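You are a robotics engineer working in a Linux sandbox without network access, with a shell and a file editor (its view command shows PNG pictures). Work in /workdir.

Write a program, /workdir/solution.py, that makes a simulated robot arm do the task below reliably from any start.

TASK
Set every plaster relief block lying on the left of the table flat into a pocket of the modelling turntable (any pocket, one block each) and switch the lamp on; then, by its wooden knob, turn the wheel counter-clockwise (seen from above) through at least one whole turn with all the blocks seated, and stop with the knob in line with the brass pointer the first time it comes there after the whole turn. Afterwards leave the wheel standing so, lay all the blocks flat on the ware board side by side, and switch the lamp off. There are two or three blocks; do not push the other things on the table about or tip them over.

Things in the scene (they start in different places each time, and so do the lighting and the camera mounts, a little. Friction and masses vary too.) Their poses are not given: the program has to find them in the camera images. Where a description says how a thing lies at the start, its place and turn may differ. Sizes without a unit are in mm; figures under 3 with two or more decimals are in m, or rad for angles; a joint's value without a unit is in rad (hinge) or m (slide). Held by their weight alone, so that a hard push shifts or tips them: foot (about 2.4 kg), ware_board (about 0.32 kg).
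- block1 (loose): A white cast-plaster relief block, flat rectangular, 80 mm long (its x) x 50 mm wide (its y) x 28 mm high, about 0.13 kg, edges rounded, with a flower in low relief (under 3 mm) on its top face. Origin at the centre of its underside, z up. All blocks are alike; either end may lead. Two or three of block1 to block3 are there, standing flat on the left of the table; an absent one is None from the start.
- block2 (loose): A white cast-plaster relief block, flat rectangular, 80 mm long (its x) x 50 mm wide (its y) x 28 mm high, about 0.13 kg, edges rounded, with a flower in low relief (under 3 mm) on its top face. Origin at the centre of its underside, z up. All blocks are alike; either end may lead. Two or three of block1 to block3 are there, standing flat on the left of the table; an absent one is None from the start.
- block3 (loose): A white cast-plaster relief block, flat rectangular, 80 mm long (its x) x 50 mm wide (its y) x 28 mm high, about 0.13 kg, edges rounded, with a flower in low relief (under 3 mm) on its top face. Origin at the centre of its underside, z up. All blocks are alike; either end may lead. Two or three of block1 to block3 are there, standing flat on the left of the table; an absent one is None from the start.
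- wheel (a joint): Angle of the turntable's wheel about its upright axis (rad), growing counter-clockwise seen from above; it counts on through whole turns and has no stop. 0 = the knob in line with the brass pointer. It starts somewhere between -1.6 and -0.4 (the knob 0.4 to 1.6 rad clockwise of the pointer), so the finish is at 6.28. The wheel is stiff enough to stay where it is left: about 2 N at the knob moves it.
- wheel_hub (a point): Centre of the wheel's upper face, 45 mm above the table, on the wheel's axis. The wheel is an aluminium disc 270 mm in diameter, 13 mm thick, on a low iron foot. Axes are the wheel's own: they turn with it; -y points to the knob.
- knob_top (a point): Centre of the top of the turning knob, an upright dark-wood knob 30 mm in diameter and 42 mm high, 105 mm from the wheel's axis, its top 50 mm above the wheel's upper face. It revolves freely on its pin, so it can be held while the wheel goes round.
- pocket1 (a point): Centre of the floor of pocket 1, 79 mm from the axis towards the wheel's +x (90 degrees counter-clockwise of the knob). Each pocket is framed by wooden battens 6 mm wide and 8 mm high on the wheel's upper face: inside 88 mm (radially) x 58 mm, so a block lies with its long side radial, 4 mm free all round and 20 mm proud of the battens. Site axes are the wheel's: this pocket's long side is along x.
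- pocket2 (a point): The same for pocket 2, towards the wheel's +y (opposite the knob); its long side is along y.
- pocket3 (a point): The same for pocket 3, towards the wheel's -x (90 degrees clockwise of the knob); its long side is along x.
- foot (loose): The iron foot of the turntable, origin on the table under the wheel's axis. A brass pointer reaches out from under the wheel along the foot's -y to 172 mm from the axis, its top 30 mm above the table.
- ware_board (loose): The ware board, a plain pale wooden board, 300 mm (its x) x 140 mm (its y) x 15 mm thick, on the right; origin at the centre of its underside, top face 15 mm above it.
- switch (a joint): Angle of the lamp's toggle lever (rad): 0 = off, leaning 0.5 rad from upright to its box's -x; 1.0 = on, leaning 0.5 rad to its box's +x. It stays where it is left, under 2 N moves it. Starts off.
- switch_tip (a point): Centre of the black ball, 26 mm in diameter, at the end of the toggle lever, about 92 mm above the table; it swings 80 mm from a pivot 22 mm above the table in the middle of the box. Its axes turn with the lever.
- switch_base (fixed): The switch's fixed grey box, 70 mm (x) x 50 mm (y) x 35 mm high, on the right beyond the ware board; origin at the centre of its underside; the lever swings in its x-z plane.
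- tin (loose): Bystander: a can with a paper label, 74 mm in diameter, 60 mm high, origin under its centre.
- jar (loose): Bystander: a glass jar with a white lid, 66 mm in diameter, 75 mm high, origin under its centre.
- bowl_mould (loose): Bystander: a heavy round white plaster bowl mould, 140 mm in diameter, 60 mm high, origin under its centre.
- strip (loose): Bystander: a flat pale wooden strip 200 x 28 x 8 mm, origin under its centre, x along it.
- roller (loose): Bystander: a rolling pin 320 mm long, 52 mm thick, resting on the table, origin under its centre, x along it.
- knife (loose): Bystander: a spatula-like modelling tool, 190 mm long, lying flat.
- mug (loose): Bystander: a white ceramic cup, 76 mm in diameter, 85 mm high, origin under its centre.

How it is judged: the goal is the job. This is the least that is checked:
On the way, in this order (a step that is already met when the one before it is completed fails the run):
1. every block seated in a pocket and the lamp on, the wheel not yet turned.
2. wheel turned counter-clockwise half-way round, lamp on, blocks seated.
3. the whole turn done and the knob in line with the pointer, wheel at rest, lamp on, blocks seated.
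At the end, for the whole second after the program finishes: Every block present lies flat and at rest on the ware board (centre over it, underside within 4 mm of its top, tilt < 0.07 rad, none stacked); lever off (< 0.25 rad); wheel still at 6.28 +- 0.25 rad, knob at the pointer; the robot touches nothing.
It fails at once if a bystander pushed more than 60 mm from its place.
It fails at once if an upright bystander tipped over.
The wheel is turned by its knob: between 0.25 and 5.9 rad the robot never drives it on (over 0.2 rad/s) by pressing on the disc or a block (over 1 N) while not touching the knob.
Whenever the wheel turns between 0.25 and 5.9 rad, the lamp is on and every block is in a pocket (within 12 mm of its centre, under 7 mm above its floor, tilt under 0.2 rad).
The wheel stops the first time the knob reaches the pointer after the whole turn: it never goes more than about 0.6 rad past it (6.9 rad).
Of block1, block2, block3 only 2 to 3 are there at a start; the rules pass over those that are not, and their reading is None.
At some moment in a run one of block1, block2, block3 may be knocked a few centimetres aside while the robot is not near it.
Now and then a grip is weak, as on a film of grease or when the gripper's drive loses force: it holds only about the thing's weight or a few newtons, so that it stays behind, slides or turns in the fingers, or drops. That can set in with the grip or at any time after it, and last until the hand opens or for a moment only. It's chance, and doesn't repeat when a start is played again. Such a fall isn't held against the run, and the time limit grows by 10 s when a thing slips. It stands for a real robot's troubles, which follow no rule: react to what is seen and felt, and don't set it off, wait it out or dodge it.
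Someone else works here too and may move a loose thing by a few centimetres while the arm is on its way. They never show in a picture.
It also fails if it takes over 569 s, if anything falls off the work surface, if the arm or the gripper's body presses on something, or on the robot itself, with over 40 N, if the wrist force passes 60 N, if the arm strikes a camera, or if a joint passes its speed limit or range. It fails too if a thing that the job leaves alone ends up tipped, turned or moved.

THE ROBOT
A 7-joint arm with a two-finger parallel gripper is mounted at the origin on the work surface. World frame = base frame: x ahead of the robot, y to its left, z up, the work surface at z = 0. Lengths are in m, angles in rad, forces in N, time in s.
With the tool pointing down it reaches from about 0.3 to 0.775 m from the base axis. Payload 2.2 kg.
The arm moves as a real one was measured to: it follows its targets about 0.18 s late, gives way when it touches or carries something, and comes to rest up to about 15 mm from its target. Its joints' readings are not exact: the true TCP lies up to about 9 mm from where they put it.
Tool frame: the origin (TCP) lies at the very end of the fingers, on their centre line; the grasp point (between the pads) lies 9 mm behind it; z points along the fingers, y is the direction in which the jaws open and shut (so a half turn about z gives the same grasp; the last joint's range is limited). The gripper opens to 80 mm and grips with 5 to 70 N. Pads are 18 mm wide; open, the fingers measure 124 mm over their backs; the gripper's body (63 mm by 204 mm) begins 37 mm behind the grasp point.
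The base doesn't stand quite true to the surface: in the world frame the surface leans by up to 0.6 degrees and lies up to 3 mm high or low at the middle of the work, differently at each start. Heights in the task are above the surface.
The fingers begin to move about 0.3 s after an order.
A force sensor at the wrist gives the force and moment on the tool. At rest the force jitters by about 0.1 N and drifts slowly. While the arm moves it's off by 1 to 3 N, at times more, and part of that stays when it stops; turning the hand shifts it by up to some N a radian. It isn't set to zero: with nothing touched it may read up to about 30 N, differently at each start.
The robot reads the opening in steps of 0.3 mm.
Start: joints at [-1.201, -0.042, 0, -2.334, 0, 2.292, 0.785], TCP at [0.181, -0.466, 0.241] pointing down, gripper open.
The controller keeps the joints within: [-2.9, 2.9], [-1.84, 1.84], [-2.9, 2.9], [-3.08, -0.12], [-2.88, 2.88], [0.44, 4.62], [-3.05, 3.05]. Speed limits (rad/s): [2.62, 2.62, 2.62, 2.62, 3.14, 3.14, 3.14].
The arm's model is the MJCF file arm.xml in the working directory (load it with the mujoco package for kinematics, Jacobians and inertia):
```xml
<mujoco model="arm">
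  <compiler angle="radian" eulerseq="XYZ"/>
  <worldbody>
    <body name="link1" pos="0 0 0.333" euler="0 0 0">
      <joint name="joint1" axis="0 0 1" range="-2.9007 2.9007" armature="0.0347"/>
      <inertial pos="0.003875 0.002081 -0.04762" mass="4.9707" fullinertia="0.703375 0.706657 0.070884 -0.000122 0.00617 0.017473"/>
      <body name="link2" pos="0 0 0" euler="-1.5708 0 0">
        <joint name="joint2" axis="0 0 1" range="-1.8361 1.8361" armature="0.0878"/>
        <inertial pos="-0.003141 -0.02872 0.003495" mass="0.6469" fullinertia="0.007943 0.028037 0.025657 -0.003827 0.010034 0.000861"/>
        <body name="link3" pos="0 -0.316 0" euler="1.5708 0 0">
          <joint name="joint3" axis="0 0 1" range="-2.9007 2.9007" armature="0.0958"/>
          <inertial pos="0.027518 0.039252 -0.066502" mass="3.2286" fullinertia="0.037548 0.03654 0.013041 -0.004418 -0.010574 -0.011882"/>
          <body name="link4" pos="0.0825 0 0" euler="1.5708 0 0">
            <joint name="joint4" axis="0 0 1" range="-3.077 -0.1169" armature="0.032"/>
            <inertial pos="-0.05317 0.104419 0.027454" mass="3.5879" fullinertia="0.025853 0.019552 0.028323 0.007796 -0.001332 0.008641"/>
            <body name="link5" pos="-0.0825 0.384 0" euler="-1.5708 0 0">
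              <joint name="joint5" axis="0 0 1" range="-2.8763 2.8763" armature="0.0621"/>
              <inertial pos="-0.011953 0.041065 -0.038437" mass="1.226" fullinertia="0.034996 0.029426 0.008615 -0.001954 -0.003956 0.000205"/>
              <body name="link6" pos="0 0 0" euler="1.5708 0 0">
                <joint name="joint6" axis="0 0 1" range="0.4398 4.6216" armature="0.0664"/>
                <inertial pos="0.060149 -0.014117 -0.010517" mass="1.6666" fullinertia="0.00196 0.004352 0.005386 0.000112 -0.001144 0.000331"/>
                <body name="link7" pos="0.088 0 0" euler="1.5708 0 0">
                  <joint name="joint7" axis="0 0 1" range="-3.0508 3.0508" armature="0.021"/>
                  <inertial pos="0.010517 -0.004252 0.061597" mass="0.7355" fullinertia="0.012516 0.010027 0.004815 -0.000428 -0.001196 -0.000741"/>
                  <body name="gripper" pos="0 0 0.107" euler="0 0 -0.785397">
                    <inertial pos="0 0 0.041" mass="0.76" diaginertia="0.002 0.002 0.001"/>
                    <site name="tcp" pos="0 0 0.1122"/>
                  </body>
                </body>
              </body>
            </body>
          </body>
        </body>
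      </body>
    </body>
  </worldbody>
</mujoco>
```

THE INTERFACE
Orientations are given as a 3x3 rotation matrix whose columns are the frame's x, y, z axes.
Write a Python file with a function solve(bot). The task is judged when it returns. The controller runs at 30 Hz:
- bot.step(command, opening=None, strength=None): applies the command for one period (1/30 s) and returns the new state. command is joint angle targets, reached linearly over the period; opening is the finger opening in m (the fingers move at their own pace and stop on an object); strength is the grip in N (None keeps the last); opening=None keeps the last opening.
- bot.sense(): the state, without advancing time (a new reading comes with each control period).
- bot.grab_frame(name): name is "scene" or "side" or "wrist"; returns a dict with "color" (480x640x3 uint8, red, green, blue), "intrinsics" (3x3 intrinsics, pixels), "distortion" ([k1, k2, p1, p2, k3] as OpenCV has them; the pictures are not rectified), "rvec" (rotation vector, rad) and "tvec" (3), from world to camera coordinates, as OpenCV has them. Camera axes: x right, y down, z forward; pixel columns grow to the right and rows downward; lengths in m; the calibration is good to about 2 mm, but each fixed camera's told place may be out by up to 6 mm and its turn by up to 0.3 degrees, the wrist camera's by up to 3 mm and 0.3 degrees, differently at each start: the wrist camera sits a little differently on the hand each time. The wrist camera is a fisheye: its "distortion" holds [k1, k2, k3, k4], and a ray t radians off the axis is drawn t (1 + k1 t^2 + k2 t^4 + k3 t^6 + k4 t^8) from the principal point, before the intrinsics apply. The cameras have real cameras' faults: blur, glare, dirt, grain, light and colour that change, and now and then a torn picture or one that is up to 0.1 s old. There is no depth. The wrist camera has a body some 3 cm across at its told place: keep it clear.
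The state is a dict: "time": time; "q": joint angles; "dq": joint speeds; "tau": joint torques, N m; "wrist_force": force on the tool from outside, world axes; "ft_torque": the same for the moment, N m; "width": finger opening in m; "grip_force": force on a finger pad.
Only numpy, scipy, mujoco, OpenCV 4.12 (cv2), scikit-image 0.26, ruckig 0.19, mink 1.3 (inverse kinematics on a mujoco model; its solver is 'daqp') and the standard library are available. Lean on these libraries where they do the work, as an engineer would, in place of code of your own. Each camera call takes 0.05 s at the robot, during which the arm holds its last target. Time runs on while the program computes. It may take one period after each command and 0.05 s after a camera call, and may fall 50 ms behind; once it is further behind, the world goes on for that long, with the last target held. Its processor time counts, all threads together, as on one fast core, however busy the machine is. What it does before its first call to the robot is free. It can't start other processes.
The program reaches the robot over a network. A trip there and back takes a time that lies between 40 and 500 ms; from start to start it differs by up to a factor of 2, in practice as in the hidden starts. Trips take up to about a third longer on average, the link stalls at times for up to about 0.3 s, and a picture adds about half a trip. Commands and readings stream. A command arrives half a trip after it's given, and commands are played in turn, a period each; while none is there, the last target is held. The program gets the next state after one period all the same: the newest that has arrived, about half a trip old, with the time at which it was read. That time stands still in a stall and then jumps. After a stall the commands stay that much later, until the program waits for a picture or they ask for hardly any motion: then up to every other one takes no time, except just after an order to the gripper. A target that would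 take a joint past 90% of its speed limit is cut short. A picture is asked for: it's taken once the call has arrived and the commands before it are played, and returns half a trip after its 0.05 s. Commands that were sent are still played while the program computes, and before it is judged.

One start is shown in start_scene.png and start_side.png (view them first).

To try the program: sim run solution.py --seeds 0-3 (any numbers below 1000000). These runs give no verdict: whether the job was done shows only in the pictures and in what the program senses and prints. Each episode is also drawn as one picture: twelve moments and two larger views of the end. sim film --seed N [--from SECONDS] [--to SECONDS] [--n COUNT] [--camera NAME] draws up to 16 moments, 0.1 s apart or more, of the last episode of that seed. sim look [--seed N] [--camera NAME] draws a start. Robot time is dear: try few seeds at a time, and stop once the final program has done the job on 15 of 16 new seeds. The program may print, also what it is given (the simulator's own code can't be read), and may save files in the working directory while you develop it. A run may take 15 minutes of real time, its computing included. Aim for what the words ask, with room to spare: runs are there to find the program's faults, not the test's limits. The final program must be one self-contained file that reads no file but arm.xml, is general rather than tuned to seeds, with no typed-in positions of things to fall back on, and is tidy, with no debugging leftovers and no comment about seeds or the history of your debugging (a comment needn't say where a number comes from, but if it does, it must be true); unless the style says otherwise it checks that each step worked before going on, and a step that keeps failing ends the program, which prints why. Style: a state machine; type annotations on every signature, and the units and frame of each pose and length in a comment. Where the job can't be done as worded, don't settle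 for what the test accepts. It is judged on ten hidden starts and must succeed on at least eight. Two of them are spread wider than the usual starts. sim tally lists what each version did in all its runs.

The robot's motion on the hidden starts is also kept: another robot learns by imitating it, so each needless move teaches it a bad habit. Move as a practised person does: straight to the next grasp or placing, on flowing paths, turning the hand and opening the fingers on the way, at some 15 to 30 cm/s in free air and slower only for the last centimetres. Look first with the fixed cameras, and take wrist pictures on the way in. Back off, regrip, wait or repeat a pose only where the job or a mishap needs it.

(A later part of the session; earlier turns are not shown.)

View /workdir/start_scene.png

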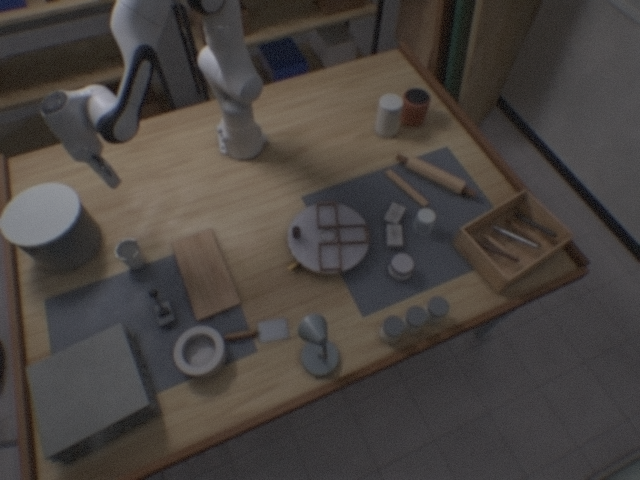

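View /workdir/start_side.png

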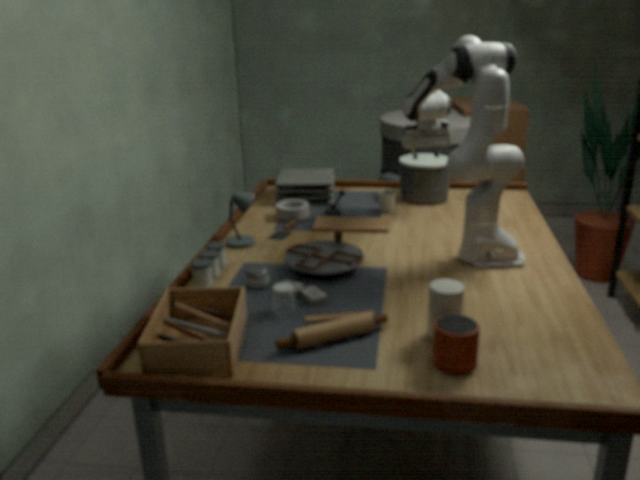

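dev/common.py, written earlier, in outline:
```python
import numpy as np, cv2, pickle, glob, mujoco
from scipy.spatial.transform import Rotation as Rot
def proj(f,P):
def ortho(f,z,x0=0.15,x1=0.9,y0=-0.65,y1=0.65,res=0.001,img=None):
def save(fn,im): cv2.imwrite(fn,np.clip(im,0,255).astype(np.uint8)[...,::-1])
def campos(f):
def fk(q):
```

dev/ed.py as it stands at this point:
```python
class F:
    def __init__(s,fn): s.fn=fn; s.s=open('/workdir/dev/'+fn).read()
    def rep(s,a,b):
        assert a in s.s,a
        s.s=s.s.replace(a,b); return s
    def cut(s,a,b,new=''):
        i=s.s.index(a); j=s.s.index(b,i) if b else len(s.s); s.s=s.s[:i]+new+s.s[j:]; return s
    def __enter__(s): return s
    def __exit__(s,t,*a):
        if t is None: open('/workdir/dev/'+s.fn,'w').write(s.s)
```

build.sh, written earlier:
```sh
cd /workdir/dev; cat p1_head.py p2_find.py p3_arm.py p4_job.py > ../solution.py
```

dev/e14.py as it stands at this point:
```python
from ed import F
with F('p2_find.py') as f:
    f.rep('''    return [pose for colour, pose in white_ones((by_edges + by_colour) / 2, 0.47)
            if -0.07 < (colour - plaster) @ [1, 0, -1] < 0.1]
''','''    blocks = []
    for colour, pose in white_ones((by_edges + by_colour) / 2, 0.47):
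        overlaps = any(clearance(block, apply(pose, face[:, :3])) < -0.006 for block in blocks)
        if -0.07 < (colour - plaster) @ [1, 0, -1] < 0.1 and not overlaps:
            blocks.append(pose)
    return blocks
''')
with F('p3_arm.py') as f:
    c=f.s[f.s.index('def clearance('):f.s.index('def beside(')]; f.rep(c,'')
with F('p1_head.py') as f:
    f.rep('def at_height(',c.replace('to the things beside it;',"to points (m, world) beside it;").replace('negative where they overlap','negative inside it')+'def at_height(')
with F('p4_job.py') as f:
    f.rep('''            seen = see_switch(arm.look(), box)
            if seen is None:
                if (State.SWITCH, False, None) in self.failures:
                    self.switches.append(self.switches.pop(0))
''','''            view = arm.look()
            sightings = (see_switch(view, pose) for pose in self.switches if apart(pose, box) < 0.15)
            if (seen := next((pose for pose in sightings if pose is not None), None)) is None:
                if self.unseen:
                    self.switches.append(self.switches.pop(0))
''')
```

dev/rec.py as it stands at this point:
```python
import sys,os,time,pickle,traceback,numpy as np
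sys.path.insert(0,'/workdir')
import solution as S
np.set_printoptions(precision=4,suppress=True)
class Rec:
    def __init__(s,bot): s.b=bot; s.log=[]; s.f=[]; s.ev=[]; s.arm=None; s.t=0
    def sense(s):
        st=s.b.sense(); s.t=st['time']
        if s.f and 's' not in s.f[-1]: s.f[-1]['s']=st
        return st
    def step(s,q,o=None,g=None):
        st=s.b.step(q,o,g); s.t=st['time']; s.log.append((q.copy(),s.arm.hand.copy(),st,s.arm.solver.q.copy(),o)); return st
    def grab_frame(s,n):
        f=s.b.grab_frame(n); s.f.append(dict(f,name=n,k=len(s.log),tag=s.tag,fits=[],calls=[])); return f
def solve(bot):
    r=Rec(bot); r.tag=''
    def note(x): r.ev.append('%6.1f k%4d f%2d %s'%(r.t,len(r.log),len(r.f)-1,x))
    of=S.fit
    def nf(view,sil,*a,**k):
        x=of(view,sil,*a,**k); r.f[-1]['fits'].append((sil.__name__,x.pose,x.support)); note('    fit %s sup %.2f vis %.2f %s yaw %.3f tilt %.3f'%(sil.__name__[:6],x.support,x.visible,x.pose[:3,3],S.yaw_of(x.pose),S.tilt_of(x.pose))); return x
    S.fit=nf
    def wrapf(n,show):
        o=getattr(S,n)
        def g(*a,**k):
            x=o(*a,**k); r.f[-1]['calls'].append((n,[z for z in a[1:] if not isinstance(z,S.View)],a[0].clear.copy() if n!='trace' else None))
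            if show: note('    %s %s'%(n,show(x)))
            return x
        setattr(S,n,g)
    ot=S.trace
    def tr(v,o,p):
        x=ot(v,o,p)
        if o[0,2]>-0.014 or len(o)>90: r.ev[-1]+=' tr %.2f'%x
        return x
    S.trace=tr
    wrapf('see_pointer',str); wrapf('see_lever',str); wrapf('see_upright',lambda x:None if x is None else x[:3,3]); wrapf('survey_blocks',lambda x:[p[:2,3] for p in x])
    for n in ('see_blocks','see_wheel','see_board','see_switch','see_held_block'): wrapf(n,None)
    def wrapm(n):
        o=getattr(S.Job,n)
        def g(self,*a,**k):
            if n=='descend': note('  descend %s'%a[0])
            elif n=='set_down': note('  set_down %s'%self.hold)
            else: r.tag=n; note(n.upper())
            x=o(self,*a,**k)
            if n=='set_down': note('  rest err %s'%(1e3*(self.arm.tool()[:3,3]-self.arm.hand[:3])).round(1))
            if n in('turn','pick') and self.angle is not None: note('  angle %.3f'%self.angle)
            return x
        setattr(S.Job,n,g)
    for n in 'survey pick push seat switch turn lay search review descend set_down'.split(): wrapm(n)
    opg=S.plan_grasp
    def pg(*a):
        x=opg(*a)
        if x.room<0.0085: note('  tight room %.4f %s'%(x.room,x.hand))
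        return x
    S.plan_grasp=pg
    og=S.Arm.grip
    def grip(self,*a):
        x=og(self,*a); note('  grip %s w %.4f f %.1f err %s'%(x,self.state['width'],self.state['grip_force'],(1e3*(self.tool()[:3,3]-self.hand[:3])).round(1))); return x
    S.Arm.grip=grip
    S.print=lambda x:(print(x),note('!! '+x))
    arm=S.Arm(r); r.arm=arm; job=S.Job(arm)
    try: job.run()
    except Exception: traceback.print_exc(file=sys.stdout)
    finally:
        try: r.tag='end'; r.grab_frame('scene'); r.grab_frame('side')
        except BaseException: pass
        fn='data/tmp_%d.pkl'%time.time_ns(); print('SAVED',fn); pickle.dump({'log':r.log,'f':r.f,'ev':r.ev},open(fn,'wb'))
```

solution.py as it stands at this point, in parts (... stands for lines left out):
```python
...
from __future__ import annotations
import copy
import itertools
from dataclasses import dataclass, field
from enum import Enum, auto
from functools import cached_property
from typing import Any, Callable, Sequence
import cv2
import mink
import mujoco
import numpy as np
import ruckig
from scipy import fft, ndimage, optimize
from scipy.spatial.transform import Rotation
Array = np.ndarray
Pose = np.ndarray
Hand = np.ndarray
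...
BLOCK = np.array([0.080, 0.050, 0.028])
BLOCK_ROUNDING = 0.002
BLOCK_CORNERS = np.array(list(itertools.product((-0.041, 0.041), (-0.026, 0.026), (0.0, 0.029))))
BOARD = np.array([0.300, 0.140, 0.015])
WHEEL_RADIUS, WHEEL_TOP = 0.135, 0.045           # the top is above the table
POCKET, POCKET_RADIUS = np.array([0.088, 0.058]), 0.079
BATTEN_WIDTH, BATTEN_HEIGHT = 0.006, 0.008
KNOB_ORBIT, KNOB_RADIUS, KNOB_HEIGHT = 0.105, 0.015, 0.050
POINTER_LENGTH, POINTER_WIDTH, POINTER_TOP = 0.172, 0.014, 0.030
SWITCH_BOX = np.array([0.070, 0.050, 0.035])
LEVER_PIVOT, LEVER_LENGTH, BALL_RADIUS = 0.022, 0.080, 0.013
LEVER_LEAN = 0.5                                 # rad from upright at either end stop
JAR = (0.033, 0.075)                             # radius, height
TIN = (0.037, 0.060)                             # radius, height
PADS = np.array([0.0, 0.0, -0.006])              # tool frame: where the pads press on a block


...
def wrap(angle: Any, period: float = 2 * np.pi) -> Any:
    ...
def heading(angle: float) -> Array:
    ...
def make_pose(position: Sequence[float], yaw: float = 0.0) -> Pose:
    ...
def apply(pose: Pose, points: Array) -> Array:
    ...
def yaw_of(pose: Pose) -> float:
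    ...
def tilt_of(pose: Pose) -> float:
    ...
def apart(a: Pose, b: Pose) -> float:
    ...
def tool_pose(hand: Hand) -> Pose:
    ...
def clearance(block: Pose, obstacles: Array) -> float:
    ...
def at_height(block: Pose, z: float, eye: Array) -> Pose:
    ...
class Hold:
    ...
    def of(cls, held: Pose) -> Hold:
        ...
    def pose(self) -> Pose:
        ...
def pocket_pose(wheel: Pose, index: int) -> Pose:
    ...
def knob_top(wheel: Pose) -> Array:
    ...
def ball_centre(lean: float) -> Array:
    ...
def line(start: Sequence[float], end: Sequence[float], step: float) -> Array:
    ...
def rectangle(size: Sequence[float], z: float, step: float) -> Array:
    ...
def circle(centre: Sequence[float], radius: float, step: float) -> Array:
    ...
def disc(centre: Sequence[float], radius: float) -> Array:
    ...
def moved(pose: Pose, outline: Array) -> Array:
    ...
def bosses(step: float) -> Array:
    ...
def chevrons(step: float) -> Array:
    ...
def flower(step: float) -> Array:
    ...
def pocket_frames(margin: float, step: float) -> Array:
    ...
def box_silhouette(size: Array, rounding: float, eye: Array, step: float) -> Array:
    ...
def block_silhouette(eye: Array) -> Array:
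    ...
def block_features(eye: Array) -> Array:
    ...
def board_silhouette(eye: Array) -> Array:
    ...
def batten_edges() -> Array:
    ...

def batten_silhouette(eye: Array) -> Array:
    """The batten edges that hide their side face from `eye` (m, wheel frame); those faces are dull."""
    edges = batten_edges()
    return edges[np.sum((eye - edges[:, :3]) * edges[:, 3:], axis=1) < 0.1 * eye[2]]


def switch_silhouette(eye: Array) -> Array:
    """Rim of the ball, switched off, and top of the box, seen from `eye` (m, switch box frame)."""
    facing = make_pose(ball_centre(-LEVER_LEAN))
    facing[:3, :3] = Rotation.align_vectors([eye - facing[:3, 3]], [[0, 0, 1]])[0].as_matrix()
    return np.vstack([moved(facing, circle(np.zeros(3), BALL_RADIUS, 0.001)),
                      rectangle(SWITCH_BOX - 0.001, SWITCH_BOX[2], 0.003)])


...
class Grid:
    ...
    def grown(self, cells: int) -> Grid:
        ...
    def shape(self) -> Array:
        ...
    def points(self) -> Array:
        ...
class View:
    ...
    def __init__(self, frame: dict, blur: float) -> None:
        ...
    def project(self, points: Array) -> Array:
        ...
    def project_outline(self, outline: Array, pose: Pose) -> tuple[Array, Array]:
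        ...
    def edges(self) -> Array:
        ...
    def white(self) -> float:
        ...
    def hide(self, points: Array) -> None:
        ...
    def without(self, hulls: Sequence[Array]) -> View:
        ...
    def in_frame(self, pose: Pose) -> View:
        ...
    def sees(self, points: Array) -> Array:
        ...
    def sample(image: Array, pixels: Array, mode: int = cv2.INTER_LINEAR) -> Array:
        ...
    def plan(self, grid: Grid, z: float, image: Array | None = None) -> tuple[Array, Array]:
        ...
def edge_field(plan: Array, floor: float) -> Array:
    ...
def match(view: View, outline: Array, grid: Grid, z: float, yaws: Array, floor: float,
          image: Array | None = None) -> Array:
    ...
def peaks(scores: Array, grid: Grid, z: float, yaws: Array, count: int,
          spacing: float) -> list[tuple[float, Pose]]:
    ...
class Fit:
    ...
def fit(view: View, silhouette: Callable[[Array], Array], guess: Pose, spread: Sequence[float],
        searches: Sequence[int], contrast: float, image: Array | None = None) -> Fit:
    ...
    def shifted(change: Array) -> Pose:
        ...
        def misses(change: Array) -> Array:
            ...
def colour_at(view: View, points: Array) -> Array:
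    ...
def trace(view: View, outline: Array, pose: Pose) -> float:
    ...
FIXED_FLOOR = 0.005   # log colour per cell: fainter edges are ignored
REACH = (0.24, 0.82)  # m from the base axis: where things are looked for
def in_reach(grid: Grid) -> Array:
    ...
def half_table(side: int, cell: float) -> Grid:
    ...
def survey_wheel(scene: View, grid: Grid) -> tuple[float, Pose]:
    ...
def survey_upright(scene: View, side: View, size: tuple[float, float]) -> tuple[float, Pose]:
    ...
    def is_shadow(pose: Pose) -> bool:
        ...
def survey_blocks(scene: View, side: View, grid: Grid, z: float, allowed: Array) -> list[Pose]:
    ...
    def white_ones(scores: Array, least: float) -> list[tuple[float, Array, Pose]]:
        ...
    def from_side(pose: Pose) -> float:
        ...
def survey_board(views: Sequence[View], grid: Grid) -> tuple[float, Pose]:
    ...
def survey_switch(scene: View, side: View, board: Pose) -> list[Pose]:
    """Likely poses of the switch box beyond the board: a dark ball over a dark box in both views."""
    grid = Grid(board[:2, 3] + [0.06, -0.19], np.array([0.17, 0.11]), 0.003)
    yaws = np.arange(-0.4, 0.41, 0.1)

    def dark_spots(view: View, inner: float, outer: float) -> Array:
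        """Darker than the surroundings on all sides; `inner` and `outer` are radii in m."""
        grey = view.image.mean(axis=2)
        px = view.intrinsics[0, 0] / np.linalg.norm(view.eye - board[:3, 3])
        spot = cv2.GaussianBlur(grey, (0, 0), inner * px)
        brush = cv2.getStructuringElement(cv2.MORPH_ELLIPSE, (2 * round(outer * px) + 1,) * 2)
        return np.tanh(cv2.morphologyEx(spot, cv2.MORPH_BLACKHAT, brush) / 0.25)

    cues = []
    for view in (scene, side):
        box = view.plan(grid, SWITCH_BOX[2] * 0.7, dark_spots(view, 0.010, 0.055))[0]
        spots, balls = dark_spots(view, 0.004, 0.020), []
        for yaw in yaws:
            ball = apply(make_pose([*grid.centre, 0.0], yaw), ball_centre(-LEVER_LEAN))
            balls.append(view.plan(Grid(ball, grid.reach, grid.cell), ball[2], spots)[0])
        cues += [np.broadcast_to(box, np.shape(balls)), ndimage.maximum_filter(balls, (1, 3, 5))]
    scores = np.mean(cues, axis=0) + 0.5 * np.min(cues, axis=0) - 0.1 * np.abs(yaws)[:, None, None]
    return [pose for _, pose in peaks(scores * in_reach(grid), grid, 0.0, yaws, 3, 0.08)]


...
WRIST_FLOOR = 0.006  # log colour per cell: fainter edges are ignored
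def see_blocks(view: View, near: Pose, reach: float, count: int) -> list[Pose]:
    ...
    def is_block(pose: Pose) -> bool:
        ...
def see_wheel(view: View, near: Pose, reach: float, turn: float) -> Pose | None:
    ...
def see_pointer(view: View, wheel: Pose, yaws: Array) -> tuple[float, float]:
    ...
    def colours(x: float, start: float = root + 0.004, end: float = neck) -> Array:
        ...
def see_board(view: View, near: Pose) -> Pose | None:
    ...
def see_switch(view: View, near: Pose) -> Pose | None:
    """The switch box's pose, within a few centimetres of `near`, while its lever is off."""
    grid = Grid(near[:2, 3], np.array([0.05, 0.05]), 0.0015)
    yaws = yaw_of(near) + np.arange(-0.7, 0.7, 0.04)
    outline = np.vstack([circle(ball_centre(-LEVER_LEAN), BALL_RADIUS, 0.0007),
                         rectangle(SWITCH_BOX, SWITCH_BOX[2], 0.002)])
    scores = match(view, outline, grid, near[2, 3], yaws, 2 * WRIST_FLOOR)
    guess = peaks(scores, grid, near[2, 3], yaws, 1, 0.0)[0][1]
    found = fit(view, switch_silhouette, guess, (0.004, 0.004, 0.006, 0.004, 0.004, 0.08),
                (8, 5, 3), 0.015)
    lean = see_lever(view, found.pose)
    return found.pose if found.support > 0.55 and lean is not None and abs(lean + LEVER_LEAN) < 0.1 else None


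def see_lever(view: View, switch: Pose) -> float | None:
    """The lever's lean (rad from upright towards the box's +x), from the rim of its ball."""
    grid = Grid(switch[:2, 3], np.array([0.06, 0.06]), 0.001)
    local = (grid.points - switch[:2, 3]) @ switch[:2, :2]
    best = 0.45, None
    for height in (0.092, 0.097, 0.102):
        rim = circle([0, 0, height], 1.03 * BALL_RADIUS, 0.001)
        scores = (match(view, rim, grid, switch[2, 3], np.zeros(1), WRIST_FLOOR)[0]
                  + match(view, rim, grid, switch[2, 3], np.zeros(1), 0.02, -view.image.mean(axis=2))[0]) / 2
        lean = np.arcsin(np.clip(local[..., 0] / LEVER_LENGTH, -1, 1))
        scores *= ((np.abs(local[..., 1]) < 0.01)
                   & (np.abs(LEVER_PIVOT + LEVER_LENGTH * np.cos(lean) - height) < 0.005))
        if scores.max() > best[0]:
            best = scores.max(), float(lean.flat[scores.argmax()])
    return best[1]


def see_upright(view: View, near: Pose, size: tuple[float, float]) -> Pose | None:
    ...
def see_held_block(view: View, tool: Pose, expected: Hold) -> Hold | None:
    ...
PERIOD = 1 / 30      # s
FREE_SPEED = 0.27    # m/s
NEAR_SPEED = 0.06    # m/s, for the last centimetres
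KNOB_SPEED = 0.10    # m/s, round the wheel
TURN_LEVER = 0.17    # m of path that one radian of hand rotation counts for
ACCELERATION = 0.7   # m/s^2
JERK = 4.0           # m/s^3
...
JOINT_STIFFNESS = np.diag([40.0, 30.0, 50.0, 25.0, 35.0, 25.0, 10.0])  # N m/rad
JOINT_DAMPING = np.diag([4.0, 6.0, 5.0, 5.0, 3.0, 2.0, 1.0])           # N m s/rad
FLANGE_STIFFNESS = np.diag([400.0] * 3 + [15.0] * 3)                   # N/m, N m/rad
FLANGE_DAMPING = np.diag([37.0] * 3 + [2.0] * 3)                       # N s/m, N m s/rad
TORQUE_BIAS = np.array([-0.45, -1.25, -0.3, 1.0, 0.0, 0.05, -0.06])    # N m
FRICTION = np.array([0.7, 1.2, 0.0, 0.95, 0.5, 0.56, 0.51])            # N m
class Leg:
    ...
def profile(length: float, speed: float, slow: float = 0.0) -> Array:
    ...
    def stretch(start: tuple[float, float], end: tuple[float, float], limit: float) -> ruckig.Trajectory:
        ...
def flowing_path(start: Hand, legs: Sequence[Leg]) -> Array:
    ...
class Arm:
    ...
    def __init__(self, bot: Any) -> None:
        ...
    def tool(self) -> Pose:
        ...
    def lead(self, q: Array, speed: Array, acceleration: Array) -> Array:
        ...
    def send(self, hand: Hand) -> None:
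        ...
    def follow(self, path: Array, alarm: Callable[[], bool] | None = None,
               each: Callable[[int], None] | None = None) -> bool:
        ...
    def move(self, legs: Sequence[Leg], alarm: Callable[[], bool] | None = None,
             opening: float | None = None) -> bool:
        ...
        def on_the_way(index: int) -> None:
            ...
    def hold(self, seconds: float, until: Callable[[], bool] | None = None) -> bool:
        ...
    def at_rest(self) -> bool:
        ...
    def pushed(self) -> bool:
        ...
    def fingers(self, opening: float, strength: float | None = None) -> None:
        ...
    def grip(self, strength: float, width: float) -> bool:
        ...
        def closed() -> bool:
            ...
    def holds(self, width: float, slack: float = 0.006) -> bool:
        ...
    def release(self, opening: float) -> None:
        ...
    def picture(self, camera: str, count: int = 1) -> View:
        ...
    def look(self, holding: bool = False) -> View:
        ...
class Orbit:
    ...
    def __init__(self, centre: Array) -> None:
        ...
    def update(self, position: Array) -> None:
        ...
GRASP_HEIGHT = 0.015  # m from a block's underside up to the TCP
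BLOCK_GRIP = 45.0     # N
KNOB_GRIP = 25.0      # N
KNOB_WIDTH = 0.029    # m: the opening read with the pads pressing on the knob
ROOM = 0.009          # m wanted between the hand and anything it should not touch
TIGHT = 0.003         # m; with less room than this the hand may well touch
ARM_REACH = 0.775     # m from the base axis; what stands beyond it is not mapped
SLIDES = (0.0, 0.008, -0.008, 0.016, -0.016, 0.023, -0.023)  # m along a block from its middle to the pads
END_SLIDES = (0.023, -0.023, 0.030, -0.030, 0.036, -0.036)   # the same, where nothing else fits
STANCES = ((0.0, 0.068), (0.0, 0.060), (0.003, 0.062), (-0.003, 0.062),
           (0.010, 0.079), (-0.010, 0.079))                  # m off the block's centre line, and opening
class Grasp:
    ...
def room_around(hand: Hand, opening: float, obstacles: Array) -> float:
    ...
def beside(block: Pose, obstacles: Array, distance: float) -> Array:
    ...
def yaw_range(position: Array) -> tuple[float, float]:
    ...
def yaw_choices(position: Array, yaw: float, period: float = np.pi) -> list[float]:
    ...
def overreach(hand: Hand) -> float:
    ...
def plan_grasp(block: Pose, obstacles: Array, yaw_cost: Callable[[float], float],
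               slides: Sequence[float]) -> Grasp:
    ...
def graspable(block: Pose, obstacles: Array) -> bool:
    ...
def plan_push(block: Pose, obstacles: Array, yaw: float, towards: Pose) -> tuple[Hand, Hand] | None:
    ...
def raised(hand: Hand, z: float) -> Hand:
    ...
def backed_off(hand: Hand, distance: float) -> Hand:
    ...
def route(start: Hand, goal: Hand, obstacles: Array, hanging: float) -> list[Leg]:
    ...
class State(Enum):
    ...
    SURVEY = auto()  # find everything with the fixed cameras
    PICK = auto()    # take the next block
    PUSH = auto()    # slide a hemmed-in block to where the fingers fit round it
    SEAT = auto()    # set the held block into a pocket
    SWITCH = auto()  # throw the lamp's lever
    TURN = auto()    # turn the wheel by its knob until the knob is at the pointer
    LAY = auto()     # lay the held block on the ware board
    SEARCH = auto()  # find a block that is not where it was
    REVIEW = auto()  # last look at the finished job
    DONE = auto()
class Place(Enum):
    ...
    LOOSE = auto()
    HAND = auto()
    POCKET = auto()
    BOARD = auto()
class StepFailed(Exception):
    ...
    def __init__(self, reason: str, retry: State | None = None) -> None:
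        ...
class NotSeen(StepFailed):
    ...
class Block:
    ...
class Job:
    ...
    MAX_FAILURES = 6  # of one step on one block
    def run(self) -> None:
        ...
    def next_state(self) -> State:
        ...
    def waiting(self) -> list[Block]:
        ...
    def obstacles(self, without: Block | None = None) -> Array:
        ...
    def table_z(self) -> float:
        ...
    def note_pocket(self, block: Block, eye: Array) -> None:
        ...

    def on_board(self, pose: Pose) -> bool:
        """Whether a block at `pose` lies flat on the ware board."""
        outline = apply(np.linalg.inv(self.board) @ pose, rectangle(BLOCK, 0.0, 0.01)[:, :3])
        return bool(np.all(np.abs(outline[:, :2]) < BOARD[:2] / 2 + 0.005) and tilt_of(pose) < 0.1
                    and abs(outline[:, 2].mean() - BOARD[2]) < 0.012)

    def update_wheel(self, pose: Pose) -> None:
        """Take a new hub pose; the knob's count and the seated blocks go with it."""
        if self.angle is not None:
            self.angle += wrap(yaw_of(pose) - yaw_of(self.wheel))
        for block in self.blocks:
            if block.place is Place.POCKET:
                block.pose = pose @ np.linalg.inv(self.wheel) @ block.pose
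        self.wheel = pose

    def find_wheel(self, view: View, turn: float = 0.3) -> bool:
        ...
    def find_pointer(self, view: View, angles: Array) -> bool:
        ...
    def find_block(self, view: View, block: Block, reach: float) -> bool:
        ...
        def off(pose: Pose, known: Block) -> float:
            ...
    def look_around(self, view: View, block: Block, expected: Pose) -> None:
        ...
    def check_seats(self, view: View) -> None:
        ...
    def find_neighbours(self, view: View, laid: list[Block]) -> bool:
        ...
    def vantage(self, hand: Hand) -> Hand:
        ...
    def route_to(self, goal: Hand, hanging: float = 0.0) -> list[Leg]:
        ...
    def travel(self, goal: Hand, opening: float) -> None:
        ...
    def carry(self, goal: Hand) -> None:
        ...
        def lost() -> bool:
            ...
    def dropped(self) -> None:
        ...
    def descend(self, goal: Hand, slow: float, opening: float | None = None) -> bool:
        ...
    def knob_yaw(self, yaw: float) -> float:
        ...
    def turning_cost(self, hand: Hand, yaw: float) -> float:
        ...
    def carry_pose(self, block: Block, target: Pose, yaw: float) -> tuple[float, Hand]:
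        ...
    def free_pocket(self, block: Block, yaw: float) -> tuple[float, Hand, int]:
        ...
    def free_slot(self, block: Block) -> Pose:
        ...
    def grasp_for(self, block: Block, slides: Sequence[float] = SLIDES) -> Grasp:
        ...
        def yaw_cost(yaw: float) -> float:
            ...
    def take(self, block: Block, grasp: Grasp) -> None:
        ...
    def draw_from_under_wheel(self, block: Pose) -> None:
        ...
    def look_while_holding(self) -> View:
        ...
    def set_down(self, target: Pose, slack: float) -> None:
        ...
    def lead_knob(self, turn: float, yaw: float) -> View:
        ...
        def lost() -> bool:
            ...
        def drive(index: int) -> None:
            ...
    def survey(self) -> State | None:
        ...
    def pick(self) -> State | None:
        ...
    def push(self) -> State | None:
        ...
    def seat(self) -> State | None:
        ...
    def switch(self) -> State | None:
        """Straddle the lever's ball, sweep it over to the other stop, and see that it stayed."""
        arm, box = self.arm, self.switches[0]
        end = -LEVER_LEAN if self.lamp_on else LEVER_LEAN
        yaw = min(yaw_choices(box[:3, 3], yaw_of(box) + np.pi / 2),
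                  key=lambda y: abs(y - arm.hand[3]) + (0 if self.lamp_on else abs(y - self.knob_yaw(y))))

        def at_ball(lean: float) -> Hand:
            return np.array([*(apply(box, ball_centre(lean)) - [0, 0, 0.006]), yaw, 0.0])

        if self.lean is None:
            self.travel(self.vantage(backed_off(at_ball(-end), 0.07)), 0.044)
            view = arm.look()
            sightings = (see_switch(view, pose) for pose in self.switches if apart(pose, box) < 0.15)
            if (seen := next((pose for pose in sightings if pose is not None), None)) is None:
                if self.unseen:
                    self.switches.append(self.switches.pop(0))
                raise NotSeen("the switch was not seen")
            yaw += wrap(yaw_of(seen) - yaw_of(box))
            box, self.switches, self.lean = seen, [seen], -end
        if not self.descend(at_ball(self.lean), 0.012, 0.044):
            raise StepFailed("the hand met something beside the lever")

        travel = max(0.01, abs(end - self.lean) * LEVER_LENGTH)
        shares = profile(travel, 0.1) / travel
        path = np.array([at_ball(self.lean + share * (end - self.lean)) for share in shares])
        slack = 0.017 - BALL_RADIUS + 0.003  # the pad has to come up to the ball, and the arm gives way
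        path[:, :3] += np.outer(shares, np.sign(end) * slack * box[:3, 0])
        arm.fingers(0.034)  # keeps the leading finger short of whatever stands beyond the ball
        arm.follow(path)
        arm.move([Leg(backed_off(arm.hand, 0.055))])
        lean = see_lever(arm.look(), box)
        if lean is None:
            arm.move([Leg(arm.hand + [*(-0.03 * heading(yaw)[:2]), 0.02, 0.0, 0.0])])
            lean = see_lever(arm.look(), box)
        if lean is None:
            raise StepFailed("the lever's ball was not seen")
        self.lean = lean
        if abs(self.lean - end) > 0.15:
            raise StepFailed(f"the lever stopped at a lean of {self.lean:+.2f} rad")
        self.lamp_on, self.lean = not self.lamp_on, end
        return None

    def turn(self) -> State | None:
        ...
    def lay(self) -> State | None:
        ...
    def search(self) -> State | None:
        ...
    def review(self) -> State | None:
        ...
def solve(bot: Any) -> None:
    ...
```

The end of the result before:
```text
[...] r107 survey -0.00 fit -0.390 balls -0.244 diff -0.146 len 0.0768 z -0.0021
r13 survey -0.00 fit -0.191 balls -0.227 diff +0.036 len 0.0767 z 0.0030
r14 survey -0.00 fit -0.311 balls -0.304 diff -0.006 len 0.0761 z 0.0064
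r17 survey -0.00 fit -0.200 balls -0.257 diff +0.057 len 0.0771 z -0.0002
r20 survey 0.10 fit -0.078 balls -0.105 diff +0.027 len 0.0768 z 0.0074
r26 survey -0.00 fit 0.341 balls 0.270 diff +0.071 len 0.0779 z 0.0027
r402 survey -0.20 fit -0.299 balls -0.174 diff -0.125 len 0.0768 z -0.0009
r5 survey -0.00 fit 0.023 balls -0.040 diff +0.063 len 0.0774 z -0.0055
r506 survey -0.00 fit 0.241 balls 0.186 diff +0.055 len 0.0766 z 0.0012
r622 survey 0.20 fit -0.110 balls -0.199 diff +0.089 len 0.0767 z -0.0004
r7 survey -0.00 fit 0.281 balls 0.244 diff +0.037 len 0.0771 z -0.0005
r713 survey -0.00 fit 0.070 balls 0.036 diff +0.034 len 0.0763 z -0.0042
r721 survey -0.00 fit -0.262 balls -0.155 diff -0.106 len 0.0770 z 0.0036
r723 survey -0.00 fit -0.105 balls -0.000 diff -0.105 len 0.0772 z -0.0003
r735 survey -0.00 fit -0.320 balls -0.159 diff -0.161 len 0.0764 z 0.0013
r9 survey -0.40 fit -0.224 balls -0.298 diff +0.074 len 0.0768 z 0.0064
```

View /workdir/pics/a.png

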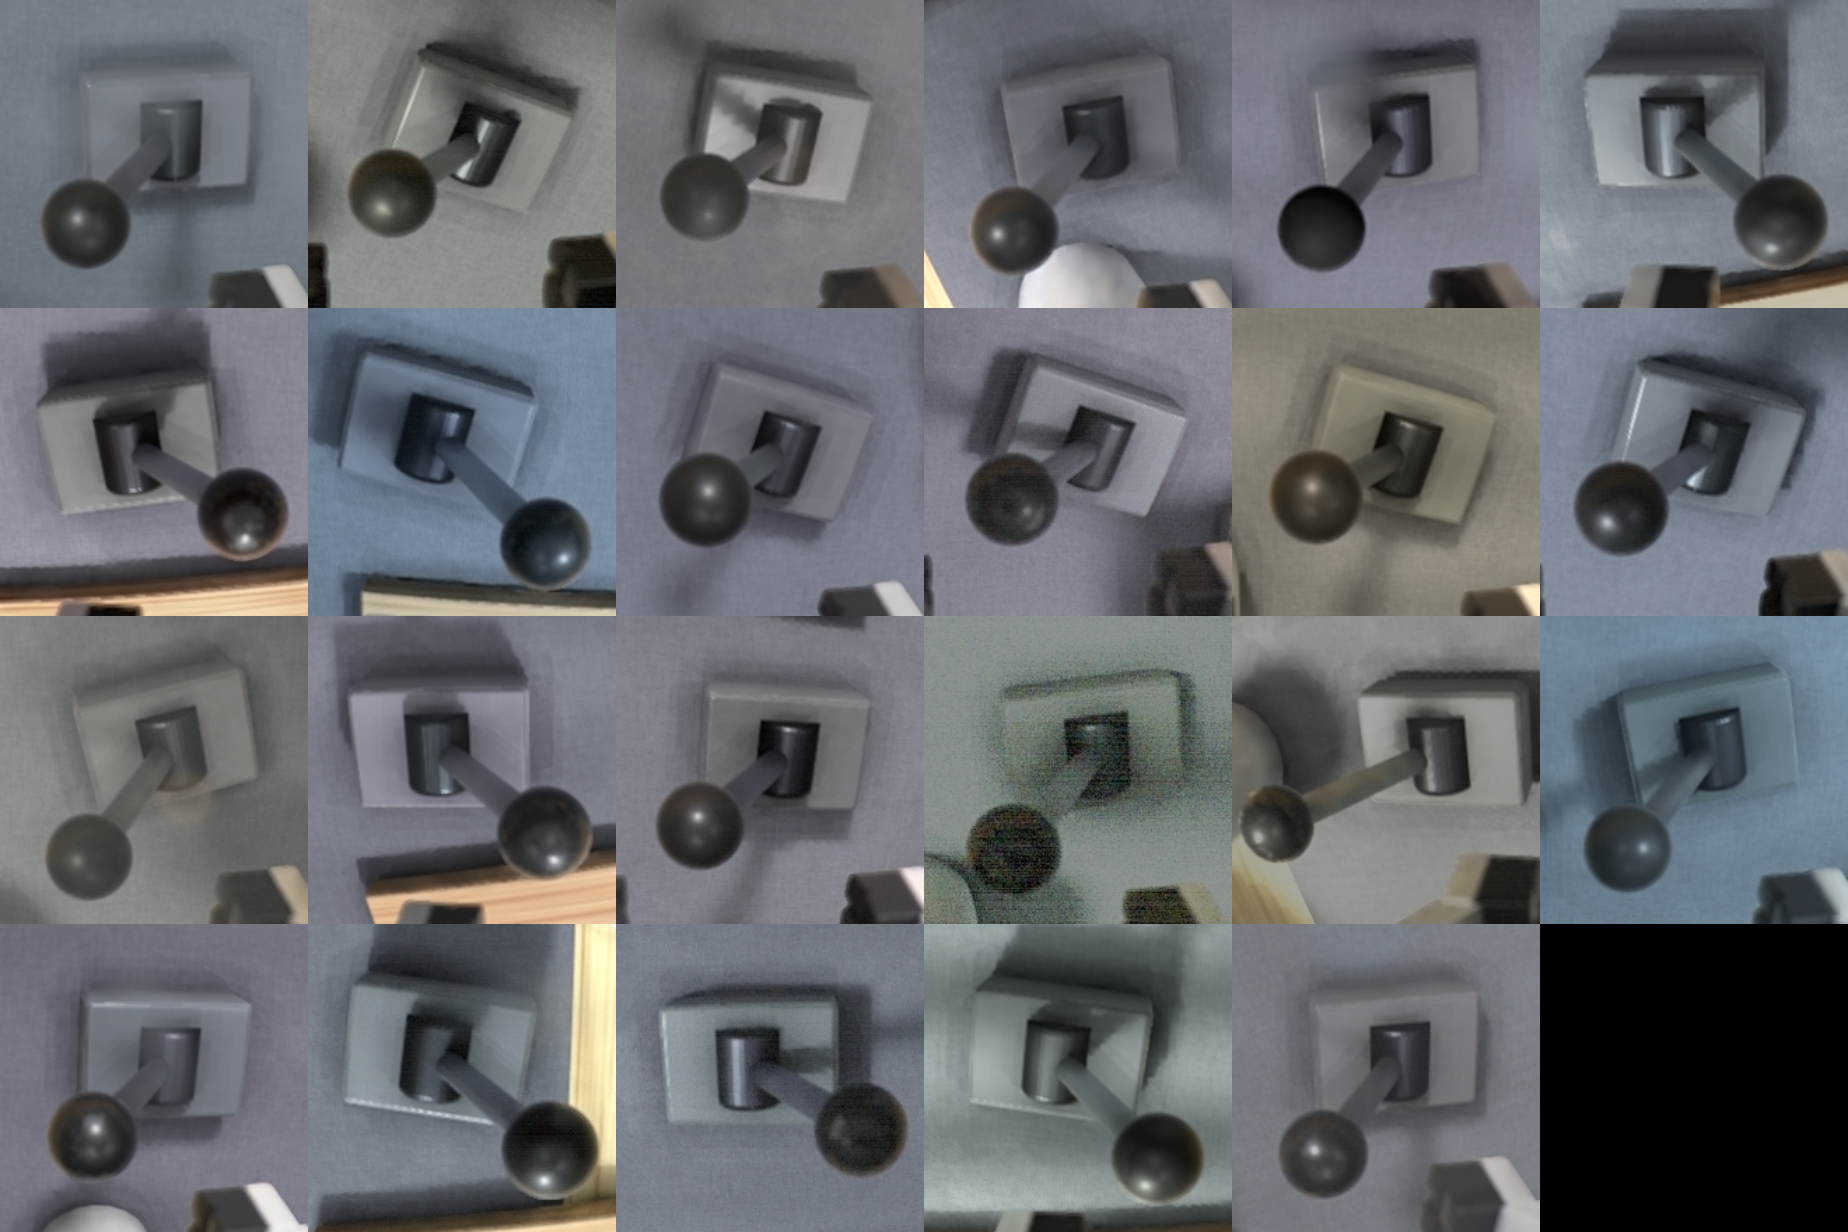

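```bash
cd /workdir/dev; cat > t26.py <<'E'
from common import *
import sys,time; sys.path.insert(0,'/workdir'); import solution as S; from solution import *
D=pickle.load(open('/tmp/sw.pkl','rb')); V=[]
for s,f,c,y,box in D:
    v=View(f,.8); v.clear=c[2]; V.append(v)
for h in (0.016,0.019,0.022,0.025,0.028,0.031,0.035):
    S.SWITCH_BOX[2]=h; e=[];su=[];tr=[]
    for v,(s,f,c,y,box) in zip(V,D):
        b=see_switch(v,c[1][0])
        e.append(np.nan if b is None else yaw_of(b)-y); tr.append(0 if b is None else trace(v,rectangle(SWITCH_BOX-.001,h,.002),b))
    e=np.array(e); print(h,'rms %.3f max %.3f trace %.2f'%(np.sqrt(np.nanmean(e**2)),np.nanmax(abs(e)),np.mean(tr)),np.round(e,2))
E
python t26.py
```

```text
0.016 rms 0.057 max 0.117 trace 0.53 [-0.03 -0.1  -0.1   0.   -0.12  0.02 -0.02 -0.07  0.   -0.09  0.03 -0.06
 -0.06  0.01 -0.07 -0.06 -0.05 -0.05 -0.04 -0.    0.01  0.01 -0.05]
0.019 rms 0.047 max 0.103 trace 0.58 [-0.01 -0.04 -0.09 -0.05 -0.1  -0.01 -0.04 -0.04  0.02 -0.07  0.06  0.02
 -0.03 -0.02 -0.03 -0.09 -0.03 -0.04 -0.03 -0.02 -0.    0.01 -0.03]
0.022 rms 0.044 max 0.084 trace 0.61 [-0.01 -0.03 -0.08 -0.05 -0.08 -0.02 -0.06 -0.06  0.03 -0.05  0.06 -0.07
 -0.01 -0.04 -0.01  0.02 -0.04 -0.03 -0.04 -0.02 -0.02 -0.01 -0.02]
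0.025 rms 0.042 max 0.084 trace 0.62 [ 0.01 -0.05 -0.07 -0.03 -0.03 -0.03 -0.07 -0.08 -0.02 -0.05  0.06 -0.07
  0.01 -0.05  0.01 -0.03 -0.03 -0.02 -0.02 -0.04 -0.04 -0.02 -0.01]
0.028 rms 0.042 max 0.099 trace 0.59 [ 0.03 -0.03 -0.02 -0.02 -0.01 -0.04 -0.08 -0.1  -0.01 -0.03  0.   -0.04
  0.01 -0.08  0.02 -0.01  0.02 -0.   -0.01 -0.06 -0.06 -0.04  0.01]
0.031 rms 0.055 max 0.130 trace 0.56 [ 0.04  0.    0.    0.01  0.   -0.06 -0.13 -0.12 -0.   -0.02  0.02 -0.01
  0.03 -0.09  0.04  0.01  0.04  0.02  0.   -0.07 -0.08 -0.07  0.04]
0.035 rms 0.086 max 0.181 trace 0.49 [ 0.07  0.04  0.01  0.05  0.03 -0.09 -0.18 -0.15  0.04 -0.01  0.06  0.03
  0.07 -0.12  0.06  0.05  0.09  0.04  0.03 -0.11 -0.1  -0.16  0.07]
```

```bash
cd /workdir/dev; cat > e19.py <<'E'
from ed import F
with F('p1_head.py') as f:
    f.rep('''SWITCH_BOX = np.array([0.070, 0.050, 0.035])
''','''SWITCH_BOX = np.array([0.070, 0.050, 0.024])     # up to its face; the lever's barrel stands proud of it
BARREL_RADIUS = 0.013
''')
    f.rep('''def switch_silhouette(eye: Array) -> Array:
    """Rim of the ball, switched off, and top of the box, seen from `eye` (m, switch box frame)."""
''','''def switch_face(step: float) -> Array:
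    """Outline of the switch box's face and of the barrel's sides on it (m, switch box frame)."""
    sides = [line((x, -x, SWITCH_BOX[2]), (x, x, SWITCH_BOX[2]), step / 2)
             for x in (-BARREL_RADIUS, BARREL_RADIUS)]
    return np.vstack([rectangle(SWITCH_BOX - 0.001, SWITCH_BOX[2], step), *sides])


def switch_silhouette(eye: Array) -> Array:
    """Rim of the ball, switched off, and face of the box, seen from `eye` (m, switch box frame)."""
''')
    f.rep('''    return np.vstack([moved(facing, circle(np.zeros(3), BALL_RADIUS, 0.001)),
                      rectangle(SWITCH_BOX - 0.001, SWITCH_BOX[2], 0.003)])''','''    return np.vstack([moved(facing, circle(np.zeros(3), BALL_RADIUS, 0.001)), switch_face(0.003)])''')
with F('p2_find.py') as f:
    f.rep("SWITCH_BOX[2] * 0.7,","SWITCH_BOX[2],")
    f.rep('''    outline = np.vstack([circle(ball_centre(-LEVER_LEAN), BALL_RADIUS, 0.0007),
                         rectangle(SWITCH_BOX, SWITCH_BOX[2], 0.002)])
''','''    outline = np.vstack([circle(ball_centre(-LEVER_LEAN), BALL_RADIUS, 0.0007), switch_face(0.002)])
''')
    f.rep('''    lean = see_lever(view, found.pose)
    return found.pose if found.support > 0.55 and lean is not None and abs(lean + LEVER_LEAN) < 0.1 else None
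''','''    ball = see_ball(view, found.pose)
    is_off = ball is not None and np.linalg.norm(ball - apply(found.pose, ball_centre(-LEVER_LEAN))) < 0.008
    return found.pose if found.support > 0.55 and is_off else None
''')
    f.rep('''def see_lever(view: View, switch: Pose) -> float | None:
    """The lever's lean (rad from upright towards the box's +x), from the rim of its ball."""''','''def see_ball(view: View, switch: Pose) -> Array | None:
    """Centre of the lever's ball (m, world), wherever it is on its arc, from its rim."""''')
    f.rep("(np.abs(local[..., 1]) < 0.01)","(np.abs(local[..., 1]) < 0.025)")
    f.rep("best = scores.max(), float(lean.flat[scores.argmax()])","best = scores.max(), np.append(grid.points.reshape(-1, 2)[scores.argmax()], switch[2, 3] + height)")
with F('p4_job.py') as f:
    f.cut('''        lean = see_lever(arm.look(), box)
        if lean is None:
            arm.move''','''        if abs(self.lean - end) > 0.15''','''        if (ball := see_ball(arm.look(), box)) is None:
            arm.move([Leg(arm.hand + [*(-0.03 * heading(yaw)[:2]), 0.02, 0.0, 0.0])])
            ball = see_ball(arm.look(), box)
        if ball is None:
            raise StepFailed("the lever's ball was not seen")
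        self.note_ball(ball)
''')
    f.rep('''    def update_wheel(self''','''    def note_ball(self, ball: Array) -> None:
        """Take the lever's lean from its ball (m, world), and the box's yaw too once the ball has swung."""
        off = apply(self.switches[0], ball_centre(-LEVER_LEAN))
        x, y, _ = ball - off
        if np.hypot(x, y) > 0.035:
            self.switches = [make_pose(off, np.arctan2(y, x)) @ make_pose(-ball_centre(-LEVER_LEAN))]
        along = apply(np.linalg.inv(self.switches[0]), ball)[0]
        self.lean = float(np.arcsin(np.clip(along / LEVER_LENGTH, -1, 1)))

    def update_wheel(self''')
with F('rec.py') as f: f.rep("wrapf('see_lever',str)","wrapf('see_ball',str)")
E
python e19.py; sh build.sh; python -m pyflakes ../solution.py; awk 'length>110' ../solution.py; cat > t26.py <<'E'
from common import *
import sys,time; sys.path.insert(0,'/workdir'); import solution as S; from solution import *
D=pickle.load(open('/tmp/sw.pkl','rb')); rng=np.random.default_rng(0)
for k in range(5):
    e=[];dz=[]
    for (s,f,c,y,box) in D:
        f=dict(f,color=np.clip(f['color']+rng.normal(0,3*k,f['color'].shape),0,255)); v=View(f,.8); v.clear=c[2]
        near=c[1][0]@make_pose(rng.normal(0,.003,3)*(k>0),rng.normal(0,.1)*(k>0)); b=see_switch(v,near)
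        e.append(np.nan if b is None else yaw_of(b)-y); dz.append(np.nan if b is None else b[2,3]-box[2,3])
    e=np.array(e); print(k,'rms %.3f max %.3f dz %.4f'%(np.sqrt(np.nanmean(e**2)),np.nanmax(abs(e)),np.nanmean(dz)),' '.join('%+.2f'%x for x in e))
E
python t26.py; sed -n '/def switch(self/,/def turn/p' p4_job.py
```

```text
0 rms 0.041 max 0.075 dz 0.0022 +0.00 -0.06 -0.07 -0.04 -0.03 -0.02 -0.06 -0.05 -0.03 -0.05 +0.05 -0.08 -0.01 -0.04 -0.00 -0.04 -0.03 -0.02 -0.03 -0.03 -0.03 -0.02 -0.01
1 rms 0.040 max 0.074 dz 0.0026 +0.00 -0.06 -0.07 -0.04 -0.03 -0.02 -0.06 -0.06 -0.03 -0.05 -0.02 -0.07 -0.01 -0.04 +0.00 -0.04 -0.03 -0.02 -0.03 -0.02 -0.03 -0.02 -0.01
2 rms 0.039 max 0.076 dz 0.0021 -0.00 -0.06 -0.07 -0.04 -0.03 -0.03 -0.06 -0.05 -0.03 -0.05 -0.02 -0.08 -0.01 -0.04 -0.00 -0.03 -0.03 -0.02 -0.03 -0.03 -0.03 -0.01 -0.02
3 rms 0.040 max 0.076 dz 0.0019 -0.00 -0.06 -0.08 -0.03 -0.03 -0.03 -0.06 -0.07 -0.02 -0.05 +0.04 -0.04 -0.01 -0.05 +0.00 -0.05 -0.03 -0.02 -0.03 -0.02 -0.02 -0.02 -0.02
4 rms 0.037 max 0.072 dz 0.0015 -0.01 -0.02 -0.04 -0.03 -0.07 -0.03 -0.06 -0.06 -0.03 -0.05 +0.04 +0.04 -0.01 -0.04 -0.00 -0.02 -0.03 -0.02 -0.03 -0.04 -0.02 -0.02 -0.01
    def switch(self) -> State | None:
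        """Straddle the lever's ball, sweep it over to the other stop, and see that it stayed."""
        arm, box = self.arm, self.switches[0]
        end = -LEVER_LEAN if self.lamp_on else LEVER_LEAN
        yaw = min(yaw_choices(box[:3, 3], yaw_of(box) + np.pi / 2),
                  key=lambda y: abs(y - arm.hand[3]) + (0 if self.lamp_on else abs(y - self.knob_yaw(y))))

        def at_ball(lean: float) -> Hand:
            return np.array([*(apply(box, ball_centre(lean)) - [0, 0, 0.006]), yaw, 0.0])

        if self.lean is None:
            self.travel(self.vantage(backed_off(at_ball(-end), 0.07)), 0.044)
            view = arm.look()
            sightings = (see_switch(view, pose) for pose in self.switches if apart(pose, box) < 0.15)
            if (seen := next((pose for pose in sightings if pose is not None), None)) is None:
                if self.unseen:
                    self.switches.append(self.switches.pop(0))
                raise NotSeen("the switch was not seen")
            yaw += wrap(yaw_of(seen) - yaw_of(box))
            box, self.switches, self.lean = seen, [seen], -end
        if not self.descend(at_ball(self.lean), 0.012, 0.044):
            raise StepFailed("the hand met something beside the lever")

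        travel = max(0.01, abs(end - self.lean) * LEVER_LENGTH)
        shares = profile(travel, 0.1) / travel
        path = np.array([at_ball(self.lean + share * (end - self.lean)) for share in shares])
        slack = 0.017 - BALL_RADIUS + 0.003  # the pad has to come up to the ball, and the arm gives way
        path[:, :3] += np.outer(shares, np.sign(end) * slack * box[:3, 0])
        arm.fingers(0.034)  # keeps the leading finger short of whatever stands beyond the ball
        arm.follow(path)
        arm.move([Leg(backed_off(arm.hand, 0.055))])
        if (ball := see_ball(arm.look(), box)) is None:
            arm.move([Leg(arm.hand + [*(-0.03 * heading(yaw)[:2]), 0.02, 0.0, 0.0])])
            ball = see_ball(arm.look(), box)
        if ball is None:
            raise StepFailed("the lever's ball was not seen")
        self.note_ball(ball)
        if abs(self.lean - end) > 0.15:
            raise StepFailed(f"the lever stopped at a lean of {self.lean:+.2f} rad")
        self.lamp_on, self.lean = not self.lamp_on, end
        return None

    def turn(self) -> State | None:
```

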